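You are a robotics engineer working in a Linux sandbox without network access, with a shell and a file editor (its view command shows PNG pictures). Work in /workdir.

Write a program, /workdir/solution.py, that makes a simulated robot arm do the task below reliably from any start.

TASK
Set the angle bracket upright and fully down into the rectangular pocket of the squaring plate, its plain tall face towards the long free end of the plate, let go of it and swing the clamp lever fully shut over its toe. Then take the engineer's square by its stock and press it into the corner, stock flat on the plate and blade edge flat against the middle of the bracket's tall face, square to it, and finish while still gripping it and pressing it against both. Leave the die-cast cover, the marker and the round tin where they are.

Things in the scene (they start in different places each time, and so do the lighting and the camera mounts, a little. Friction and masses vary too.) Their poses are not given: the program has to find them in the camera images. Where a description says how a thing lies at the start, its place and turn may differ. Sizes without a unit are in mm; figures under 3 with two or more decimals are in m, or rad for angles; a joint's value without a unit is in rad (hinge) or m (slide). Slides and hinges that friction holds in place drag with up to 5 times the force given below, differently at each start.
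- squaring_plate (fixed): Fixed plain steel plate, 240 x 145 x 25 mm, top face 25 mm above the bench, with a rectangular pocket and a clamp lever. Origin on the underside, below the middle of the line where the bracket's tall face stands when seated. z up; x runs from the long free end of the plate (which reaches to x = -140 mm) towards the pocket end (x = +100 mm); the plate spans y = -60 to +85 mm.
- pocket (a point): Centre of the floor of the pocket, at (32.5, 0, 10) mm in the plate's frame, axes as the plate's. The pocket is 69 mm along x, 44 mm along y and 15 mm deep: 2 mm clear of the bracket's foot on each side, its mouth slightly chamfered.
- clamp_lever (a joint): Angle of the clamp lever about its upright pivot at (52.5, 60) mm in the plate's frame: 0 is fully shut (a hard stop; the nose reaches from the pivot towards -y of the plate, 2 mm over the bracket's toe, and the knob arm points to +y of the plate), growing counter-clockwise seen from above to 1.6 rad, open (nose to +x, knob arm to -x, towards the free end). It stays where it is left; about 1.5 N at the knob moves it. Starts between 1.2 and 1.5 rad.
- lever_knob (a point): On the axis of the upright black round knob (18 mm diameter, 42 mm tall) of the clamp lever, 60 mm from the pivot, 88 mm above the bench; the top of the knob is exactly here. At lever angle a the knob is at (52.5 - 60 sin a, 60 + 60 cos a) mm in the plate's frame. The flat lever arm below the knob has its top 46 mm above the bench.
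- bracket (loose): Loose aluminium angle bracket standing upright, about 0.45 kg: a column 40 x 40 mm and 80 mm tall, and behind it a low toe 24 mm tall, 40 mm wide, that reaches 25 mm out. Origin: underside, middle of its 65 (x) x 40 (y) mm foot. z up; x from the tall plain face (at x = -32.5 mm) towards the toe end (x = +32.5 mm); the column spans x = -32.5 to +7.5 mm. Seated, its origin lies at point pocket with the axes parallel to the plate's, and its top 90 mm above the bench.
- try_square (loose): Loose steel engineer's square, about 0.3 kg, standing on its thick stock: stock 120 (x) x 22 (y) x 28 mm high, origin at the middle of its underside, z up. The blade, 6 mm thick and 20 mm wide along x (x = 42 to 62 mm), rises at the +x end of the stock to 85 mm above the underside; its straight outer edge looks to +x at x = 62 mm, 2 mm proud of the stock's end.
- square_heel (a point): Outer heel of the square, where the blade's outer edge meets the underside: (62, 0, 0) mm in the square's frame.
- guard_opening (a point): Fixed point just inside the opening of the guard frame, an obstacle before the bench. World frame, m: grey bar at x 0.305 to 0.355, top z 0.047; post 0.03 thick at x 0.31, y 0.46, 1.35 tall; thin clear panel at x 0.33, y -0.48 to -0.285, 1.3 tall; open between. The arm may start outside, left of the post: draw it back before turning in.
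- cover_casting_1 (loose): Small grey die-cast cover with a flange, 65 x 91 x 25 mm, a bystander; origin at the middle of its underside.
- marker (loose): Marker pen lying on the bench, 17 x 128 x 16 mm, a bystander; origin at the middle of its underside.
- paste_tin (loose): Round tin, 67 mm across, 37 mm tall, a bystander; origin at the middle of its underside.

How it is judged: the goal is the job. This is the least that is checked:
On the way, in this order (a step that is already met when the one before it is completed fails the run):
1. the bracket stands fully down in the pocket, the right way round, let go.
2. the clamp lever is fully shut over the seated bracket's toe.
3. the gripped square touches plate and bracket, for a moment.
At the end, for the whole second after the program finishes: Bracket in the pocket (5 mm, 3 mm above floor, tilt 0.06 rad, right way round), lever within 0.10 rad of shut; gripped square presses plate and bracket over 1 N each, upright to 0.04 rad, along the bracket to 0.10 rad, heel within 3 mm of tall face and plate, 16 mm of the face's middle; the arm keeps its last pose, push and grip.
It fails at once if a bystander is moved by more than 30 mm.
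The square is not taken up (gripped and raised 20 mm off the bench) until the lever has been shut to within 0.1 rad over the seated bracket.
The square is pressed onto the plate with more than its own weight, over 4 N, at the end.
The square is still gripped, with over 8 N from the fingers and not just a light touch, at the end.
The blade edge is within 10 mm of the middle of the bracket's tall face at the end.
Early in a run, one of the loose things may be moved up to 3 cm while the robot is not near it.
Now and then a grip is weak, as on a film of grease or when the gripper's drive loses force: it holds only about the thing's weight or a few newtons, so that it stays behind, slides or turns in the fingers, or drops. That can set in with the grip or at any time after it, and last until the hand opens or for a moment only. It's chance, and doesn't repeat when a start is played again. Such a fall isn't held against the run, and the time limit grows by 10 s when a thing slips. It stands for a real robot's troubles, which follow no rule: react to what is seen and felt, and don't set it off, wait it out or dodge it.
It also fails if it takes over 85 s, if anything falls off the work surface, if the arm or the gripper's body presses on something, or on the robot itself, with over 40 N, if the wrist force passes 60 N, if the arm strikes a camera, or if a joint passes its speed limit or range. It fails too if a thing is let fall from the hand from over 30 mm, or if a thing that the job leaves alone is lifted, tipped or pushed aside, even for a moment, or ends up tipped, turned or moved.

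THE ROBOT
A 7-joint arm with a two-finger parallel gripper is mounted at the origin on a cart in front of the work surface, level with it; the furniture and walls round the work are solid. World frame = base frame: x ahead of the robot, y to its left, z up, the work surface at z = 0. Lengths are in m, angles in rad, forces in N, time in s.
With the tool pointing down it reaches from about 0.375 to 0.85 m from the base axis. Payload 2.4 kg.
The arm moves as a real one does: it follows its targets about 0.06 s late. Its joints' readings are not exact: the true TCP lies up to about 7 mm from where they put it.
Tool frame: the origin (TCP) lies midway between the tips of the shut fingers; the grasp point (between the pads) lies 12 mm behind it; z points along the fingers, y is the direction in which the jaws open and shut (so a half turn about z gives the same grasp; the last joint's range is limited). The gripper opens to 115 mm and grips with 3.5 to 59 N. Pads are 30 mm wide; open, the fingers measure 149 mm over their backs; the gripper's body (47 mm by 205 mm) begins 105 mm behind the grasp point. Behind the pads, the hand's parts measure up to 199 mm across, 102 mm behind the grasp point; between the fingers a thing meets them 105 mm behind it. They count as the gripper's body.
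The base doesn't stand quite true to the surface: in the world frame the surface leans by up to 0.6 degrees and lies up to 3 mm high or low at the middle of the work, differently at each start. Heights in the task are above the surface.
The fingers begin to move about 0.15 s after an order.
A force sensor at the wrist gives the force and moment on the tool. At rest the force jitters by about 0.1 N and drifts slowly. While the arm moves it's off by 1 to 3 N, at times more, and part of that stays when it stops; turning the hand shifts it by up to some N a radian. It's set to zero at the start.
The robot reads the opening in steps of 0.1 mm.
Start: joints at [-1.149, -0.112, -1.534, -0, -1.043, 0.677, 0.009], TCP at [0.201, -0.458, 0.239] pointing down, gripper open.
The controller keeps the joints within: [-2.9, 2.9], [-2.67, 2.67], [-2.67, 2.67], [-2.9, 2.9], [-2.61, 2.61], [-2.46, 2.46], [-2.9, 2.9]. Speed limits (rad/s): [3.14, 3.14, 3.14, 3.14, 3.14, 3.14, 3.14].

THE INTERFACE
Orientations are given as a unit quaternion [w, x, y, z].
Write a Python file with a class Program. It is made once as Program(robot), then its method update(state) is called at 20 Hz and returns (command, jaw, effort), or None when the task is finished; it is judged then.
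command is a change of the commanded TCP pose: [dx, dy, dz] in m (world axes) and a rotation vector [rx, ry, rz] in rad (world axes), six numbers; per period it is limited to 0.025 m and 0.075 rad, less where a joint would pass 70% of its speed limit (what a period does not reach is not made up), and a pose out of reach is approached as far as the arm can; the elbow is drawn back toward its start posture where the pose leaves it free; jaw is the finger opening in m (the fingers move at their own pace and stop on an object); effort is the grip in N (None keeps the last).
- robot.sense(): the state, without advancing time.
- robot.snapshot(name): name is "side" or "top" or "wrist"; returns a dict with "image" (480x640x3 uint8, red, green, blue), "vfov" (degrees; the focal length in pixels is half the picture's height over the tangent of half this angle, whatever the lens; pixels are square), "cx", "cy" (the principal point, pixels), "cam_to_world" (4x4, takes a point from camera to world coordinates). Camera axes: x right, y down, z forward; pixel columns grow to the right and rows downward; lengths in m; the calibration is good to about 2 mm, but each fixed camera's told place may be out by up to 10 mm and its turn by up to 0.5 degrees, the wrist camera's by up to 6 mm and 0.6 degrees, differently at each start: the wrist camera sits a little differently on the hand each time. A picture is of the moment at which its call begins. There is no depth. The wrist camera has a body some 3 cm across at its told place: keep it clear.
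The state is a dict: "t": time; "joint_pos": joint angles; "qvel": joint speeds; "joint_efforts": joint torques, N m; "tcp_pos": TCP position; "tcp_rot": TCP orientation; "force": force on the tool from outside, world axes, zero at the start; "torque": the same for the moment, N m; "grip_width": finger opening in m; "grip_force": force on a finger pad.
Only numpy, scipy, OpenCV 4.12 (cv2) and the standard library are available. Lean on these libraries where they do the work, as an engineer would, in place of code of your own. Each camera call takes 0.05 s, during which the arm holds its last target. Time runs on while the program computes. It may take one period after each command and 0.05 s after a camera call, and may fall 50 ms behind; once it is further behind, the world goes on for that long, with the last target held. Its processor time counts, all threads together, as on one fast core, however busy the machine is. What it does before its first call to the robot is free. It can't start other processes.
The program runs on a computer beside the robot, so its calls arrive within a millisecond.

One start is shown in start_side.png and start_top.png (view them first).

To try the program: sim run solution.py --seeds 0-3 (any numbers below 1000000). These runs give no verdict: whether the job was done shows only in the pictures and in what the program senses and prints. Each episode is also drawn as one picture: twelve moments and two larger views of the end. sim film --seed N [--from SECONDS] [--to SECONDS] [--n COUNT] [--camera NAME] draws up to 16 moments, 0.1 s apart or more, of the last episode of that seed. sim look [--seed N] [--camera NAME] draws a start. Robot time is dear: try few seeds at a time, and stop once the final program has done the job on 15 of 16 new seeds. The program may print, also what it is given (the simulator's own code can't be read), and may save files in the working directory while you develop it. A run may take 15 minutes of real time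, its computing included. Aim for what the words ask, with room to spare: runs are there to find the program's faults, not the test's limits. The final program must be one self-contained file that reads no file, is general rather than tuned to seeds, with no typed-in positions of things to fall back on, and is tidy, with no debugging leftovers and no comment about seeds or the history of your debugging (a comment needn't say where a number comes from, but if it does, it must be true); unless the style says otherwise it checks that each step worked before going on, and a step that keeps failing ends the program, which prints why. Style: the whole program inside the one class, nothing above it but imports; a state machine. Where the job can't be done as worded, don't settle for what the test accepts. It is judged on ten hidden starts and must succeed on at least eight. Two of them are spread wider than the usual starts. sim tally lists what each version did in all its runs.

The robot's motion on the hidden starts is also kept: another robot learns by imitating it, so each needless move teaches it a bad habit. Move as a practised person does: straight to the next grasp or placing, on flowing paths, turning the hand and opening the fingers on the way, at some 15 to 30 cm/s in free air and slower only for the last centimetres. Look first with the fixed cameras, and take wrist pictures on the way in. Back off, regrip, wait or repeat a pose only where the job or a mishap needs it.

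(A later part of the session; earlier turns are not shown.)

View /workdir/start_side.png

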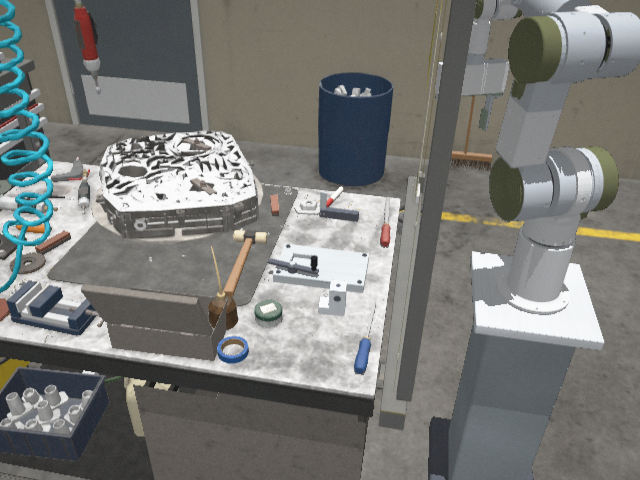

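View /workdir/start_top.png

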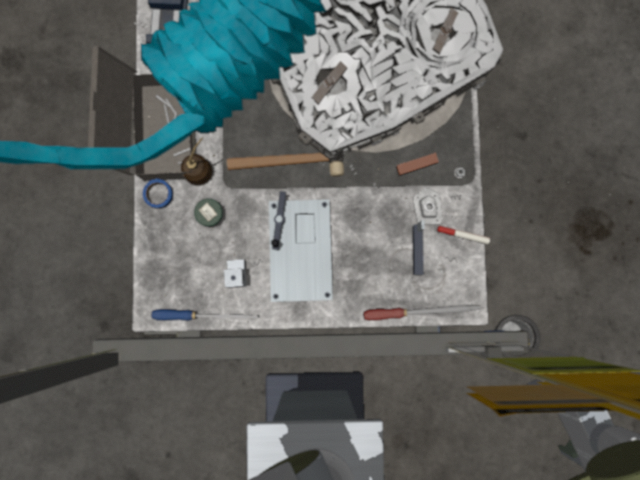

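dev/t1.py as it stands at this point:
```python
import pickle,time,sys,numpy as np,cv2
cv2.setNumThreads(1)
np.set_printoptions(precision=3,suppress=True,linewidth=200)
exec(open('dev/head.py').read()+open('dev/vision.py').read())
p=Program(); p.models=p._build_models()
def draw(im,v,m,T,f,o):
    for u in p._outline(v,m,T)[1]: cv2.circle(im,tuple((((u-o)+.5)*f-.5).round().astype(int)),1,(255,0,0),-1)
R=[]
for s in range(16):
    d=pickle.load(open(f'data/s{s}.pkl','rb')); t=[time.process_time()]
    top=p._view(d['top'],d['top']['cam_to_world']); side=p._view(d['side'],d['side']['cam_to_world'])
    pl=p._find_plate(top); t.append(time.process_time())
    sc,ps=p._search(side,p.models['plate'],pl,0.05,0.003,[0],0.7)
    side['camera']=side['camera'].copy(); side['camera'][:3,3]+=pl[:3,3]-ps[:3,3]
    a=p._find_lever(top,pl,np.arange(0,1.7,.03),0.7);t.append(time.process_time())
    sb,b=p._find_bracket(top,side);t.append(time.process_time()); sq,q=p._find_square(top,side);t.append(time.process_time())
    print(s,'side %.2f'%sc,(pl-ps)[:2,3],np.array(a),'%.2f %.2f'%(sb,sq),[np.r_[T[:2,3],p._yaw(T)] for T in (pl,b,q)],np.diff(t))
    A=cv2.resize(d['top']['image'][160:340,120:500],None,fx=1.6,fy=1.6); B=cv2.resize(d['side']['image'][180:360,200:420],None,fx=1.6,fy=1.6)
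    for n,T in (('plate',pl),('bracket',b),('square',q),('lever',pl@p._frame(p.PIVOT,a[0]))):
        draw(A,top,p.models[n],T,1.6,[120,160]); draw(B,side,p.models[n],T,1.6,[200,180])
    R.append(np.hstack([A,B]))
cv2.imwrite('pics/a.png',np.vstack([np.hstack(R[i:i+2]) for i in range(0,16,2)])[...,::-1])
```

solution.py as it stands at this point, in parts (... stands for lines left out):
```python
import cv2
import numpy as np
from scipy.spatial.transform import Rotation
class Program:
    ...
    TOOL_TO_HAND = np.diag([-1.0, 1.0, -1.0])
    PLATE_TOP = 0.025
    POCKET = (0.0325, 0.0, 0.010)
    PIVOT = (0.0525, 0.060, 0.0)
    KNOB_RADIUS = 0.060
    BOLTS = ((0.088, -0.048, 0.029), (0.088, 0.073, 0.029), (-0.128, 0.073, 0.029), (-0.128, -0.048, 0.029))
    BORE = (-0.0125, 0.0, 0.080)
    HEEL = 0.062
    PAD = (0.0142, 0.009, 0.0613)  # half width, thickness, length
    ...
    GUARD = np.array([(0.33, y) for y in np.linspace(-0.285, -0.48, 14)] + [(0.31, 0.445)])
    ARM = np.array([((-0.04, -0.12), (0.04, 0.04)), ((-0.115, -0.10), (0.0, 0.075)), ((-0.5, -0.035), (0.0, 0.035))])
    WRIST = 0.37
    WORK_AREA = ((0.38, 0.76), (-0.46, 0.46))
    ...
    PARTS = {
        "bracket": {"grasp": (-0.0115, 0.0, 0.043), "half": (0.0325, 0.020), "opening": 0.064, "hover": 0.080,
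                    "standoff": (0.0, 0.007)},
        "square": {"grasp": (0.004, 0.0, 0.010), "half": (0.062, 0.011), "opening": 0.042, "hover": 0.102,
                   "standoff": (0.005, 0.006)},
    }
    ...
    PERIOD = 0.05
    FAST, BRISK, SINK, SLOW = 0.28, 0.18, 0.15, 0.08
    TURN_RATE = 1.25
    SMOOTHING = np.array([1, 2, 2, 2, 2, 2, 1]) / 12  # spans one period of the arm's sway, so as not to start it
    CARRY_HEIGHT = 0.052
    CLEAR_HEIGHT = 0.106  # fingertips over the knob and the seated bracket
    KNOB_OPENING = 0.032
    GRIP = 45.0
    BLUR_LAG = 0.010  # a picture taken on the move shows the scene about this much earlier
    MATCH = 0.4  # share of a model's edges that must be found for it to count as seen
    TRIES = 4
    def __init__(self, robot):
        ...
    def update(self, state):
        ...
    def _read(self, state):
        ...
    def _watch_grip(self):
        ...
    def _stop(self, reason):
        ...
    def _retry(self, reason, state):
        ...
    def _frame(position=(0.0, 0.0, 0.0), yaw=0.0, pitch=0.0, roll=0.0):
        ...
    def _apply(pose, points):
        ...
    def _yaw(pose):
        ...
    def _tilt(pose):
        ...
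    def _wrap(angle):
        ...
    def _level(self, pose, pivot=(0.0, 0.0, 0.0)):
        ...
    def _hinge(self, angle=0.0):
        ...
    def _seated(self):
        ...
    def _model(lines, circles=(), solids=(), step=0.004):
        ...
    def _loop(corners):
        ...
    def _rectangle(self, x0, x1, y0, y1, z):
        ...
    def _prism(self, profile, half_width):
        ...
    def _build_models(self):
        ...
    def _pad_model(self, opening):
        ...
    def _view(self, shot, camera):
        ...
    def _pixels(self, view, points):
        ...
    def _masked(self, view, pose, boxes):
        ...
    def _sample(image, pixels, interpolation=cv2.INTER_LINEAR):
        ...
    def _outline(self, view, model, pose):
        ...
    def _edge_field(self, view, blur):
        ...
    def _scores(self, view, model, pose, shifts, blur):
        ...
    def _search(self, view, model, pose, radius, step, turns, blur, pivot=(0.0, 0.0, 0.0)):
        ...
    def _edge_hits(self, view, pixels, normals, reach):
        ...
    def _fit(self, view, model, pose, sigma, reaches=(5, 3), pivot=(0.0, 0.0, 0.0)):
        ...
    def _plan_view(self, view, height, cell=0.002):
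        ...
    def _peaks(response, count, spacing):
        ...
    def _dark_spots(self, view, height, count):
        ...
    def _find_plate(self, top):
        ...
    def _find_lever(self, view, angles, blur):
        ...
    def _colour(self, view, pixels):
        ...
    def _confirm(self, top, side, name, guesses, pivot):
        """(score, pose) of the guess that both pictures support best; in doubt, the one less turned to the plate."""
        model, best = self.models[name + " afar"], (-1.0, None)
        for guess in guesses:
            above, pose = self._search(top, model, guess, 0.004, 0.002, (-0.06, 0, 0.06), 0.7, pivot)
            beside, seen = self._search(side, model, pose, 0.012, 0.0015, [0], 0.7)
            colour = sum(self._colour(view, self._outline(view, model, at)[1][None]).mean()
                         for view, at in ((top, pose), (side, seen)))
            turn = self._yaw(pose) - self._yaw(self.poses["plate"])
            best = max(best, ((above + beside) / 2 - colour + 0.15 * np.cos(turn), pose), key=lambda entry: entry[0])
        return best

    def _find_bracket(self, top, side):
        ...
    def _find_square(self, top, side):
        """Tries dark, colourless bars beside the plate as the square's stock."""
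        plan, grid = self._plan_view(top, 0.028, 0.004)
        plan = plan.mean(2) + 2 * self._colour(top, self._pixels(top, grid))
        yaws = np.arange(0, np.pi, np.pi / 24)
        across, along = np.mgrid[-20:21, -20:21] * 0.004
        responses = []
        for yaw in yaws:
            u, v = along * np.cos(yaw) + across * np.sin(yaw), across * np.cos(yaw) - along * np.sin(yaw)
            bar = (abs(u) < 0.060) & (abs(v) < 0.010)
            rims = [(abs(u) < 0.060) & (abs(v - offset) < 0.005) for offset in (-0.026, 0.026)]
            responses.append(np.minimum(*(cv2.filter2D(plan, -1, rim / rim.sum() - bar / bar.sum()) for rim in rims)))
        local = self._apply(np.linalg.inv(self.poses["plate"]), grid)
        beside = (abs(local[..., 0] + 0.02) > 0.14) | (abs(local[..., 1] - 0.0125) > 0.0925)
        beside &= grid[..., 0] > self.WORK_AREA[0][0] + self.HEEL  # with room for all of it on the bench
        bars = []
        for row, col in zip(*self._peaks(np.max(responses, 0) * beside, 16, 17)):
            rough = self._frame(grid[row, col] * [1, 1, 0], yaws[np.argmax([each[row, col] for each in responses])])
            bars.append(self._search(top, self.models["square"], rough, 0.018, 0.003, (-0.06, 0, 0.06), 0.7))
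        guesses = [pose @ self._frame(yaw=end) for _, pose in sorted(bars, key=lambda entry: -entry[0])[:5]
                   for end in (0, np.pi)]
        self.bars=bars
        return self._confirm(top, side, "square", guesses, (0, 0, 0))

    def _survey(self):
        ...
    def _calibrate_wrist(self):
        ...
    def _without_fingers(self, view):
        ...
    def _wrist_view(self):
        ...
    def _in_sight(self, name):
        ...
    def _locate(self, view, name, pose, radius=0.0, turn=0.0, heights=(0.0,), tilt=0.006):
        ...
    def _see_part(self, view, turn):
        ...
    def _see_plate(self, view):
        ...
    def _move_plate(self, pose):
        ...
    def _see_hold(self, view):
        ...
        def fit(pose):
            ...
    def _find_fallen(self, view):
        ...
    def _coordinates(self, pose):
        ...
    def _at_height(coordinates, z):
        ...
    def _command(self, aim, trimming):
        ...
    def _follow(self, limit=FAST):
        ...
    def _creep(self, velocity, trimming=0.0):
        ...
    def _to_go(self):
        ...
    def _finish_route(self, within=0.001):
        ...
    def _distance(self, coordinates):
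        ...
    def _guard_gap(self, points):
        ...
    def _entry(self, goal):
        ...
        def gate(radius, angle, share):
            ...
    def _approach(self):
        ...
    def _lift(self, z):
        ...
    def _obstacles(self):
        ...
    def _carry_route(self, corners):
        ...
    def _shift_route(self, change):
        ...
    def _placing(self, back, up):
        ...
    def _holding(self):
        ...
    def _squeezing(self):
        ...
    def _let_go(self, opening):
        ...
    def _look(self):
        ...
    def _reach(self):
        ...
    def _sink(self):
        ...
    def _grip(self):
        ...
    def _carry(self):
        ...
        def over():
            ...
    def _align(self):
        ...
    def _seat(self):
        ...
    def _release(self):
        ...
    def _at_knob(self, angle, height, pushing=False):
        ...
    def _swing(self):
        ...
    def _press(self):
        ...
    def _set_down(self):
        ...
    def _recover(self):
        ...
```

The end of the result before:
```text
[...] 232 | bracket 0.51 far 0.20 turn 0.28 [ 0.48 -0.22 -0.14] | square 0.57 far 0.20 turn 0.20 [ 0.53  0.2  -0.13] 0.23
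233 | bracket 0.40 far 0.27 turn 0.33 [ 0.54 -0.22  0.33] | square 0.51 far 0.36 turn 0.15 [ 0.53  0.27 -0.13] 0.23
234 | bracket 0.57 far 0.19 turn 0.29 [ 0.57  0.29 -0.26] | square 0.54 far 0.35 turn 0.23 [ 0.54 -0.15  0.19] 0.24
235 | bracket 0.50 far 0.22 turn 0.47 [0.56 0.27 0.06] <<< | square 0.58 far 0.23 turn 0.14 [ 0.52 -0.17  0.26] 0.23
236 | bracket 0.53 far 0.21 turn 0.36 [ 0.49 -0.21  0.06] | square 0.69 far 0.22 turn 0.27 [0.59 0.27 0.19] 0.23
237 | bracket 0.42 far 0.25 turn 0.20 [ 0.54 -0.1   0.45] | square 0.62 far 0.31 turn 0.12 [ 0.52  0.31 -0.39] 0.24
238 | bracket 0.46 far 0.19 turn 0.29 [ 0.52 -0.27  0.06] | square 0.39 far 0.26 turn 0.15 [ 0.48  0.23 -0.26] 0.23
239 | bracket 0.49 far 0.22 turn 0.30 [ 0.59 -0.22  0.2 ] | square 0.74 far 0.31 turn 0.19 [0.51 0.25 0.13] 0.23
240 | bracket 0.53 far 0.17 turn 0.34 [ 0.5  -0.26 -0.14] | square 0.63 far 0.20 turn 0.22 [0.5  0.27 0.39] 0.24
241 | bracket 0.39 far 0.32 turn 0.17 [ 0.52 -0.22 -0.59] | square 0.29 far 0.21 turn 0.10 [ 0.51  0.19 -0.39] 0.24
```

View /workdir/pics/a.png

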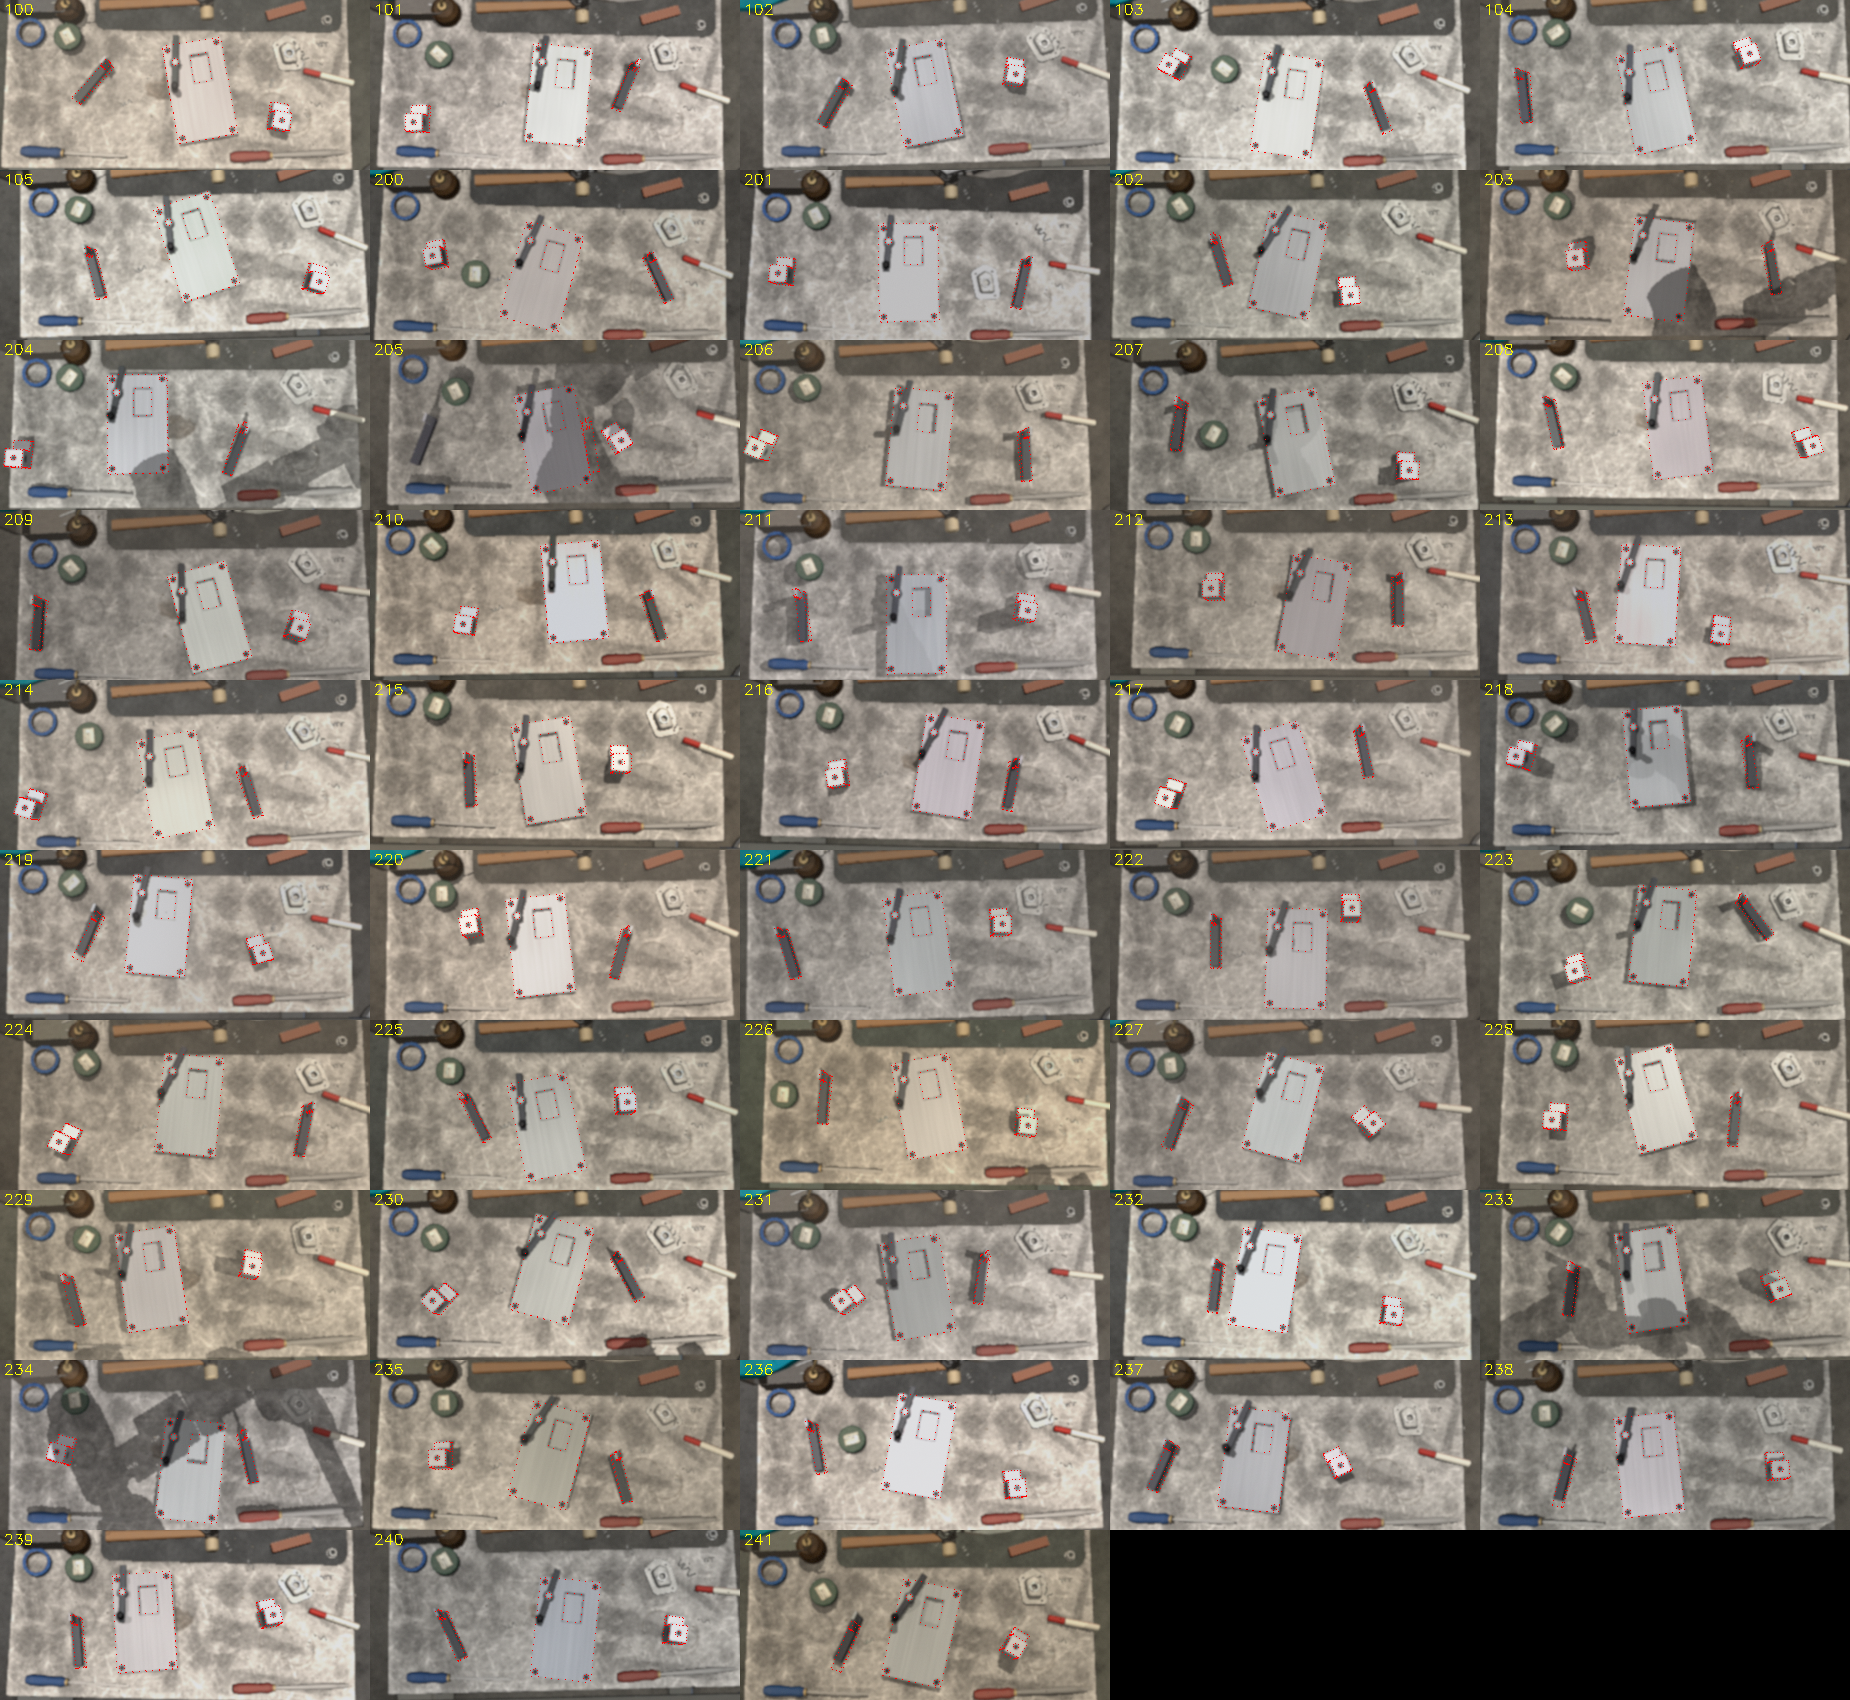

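```bash
cd /workdir && python3 - <<'E'
s=open('dev/vision.py').read()
old=s[s.index("        bars = []\n"):s.index("        self.bars=bars")]
new='''        model, bars = self.models["square"], []
        for row, col in zip(*self._peaks(np.max(responses, 0) * beside, 12, 17)):
            rough = self._frame(grid[row, col] * [1, 1, 0], yaws[np.argmax([each[row, col] for each in responses])])
            ends = [self._search(top, model, rough @ self._frame(yaw=end), 0.026, 0.002, (-0.06, 0, 0.06), 0.7)
                    for end in (0, np.pi)]
            bars.append((max(score for score, _ in ends), [pose for _, pose in ends]))
        guesses = [pose for _, ends in sorted(bars, key=lambda entry: -entry[0])[:5] for pose in ends]
'''
s=s.replace(old,new)
open('dev/vision.py','w').write(s)
E
cat dev/head.py dev/vision.py dev/motion.py > solution.py; python3 dev/t3.py | sed 's/None.*| square/|/'
```

```text
0 | 0.47 far 0.24 turn 0.13 [ 0.62 -0.13 -0.33] 0.35
1 | 0.63 far 0.31 turn 0.10 [ 0.52 -0.22  0.38] 0.26
2 | 0.33 far 0.31 turn 0.00 [ 0.65  0.23 -0.45] <<< 0.28
3 | 0.63 far 0.28 turn 0.19 [ 0.55 -0.17  0.19] 0.28
Traceback (most recent call last):
  File "/workdir/dev/t3.py", line 18, in <module>
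    d=pickle.load(open(f'data/s{s}.pkl','rb')); p=P(R(d)); p.msg=''; t=time.process_time(); m=p._survey(); t=time.process_time()-t
                                                                                              ~~~~~~~~~^^
  File "/workdir/solution.py", line 463, in _survey
    score, self.poses[name] = find(top, side)
                              ~~~~^^^^^^^^^^^
  File "/workdir/solution.py", line 448, in _find_square
    return self._confirm(top, side, "square", guesses, (0, 0, 0))
           ~~~~~~~~~~~~~^^^^^^^^^^^^^^^^^^^^^^^^^^^^^^^^^^^^^^^^^
  File "/workdir/dev/t3.py", line 13, in _confirm
    far=[x[0] for x in r if np.linalg.norm(x[1][:2,3]-r[0][1][:2,3])>.04]; flip=[x[0] for x in r if np.linalg.norm(x[1][:2,3]-r[0][1][:2,3])<=.04 and abs(s._wrap(s._yaw(x[1])-s._yaw(r[0][1])))>.5]
                                           ~~~~^^^^^^
TypeError: 'NoneType' object is not subscriptable
```

```bash
cd /workdir && python3 - <<'E'
s=open('dev/vision.py').read()
s=s.replace('''model, best = self.models[name + " afar"], (-1.0, None)''','''model, rated = self.models[name + " afar"], []''')
s=s.replace('''            best = max(best, ((above + beside) / 2 - colour + 0.15 * np.cos(turn), pose), key=lambda entry: entry[0])
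        return best
''','''            rated.append(((above + beside) / 2 - colour + 0.15 * np.cos(turn), pose))
        return max(rated, key=lambda entry: entry[0])
''')
open('dev/vision.py','w').write(s)
E
cat dev/head.py dev/vision.py dev/motion.py > solution.py; python3 dev/t3.py | sed 's/None.*| square/|/' | awk '$3<0.5 || $5>$3-0.2'; python3 -c "
import pickle,cv2,numpy as np
r=[]
for s in (2,219,241,238):
    d=pickle.load(open(f'data/s{s}.pkl','rb'))
    r.append(np.hstack([cv2.resize(d['top']['image'][165:335,120:500],None,fx=2,fy=2),cv2.resize(d['side']['image'][170:390,170:430],(402,340))]))
cv2.imwrite('pics/b.png',np.vstack(r)[...,::-1])"
```

View /workdir/pics/b.png

```text
0 | 0.47 far 0.24 turn 0.13 [ 0.62 -0.13 -0.33] 0.34
2 | 0.33 far 0.31 turn 0.00 [ 0.65  0.23 -0.45] <<< 0.26
11 | 0.58 far 0.44 turn 0.02 [ 0.5   0.35 -0.51] 0.27
205 | 0.49 far 0.28 turn 0.24 [ 0.52  0.34 -0.39] 0.27
207 | 0.55 far 0.40 turn 0.17 [ 0.58  0.3  -0.19] 0.26
211 | 0.33 far 0.29 turn 0.03 [ 0.61 -0.19  0.39] <<< 0.26
218 | 0.48 far 0.38 turn 0.15 [ 0.56 -0.2   0.12] 0.27
227 | 0.45 far 0.23 turn 0.13 [ 0.53  0.27 -0.45] 0.27
231 | 0.39 far 0.21 turn 0.23 [ 0.56 -0.14 -0.19] 0.26
238 | 0.48 far 0.26 turn 0.15 [ 0.5   0.23 -0.26] 0.27
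```

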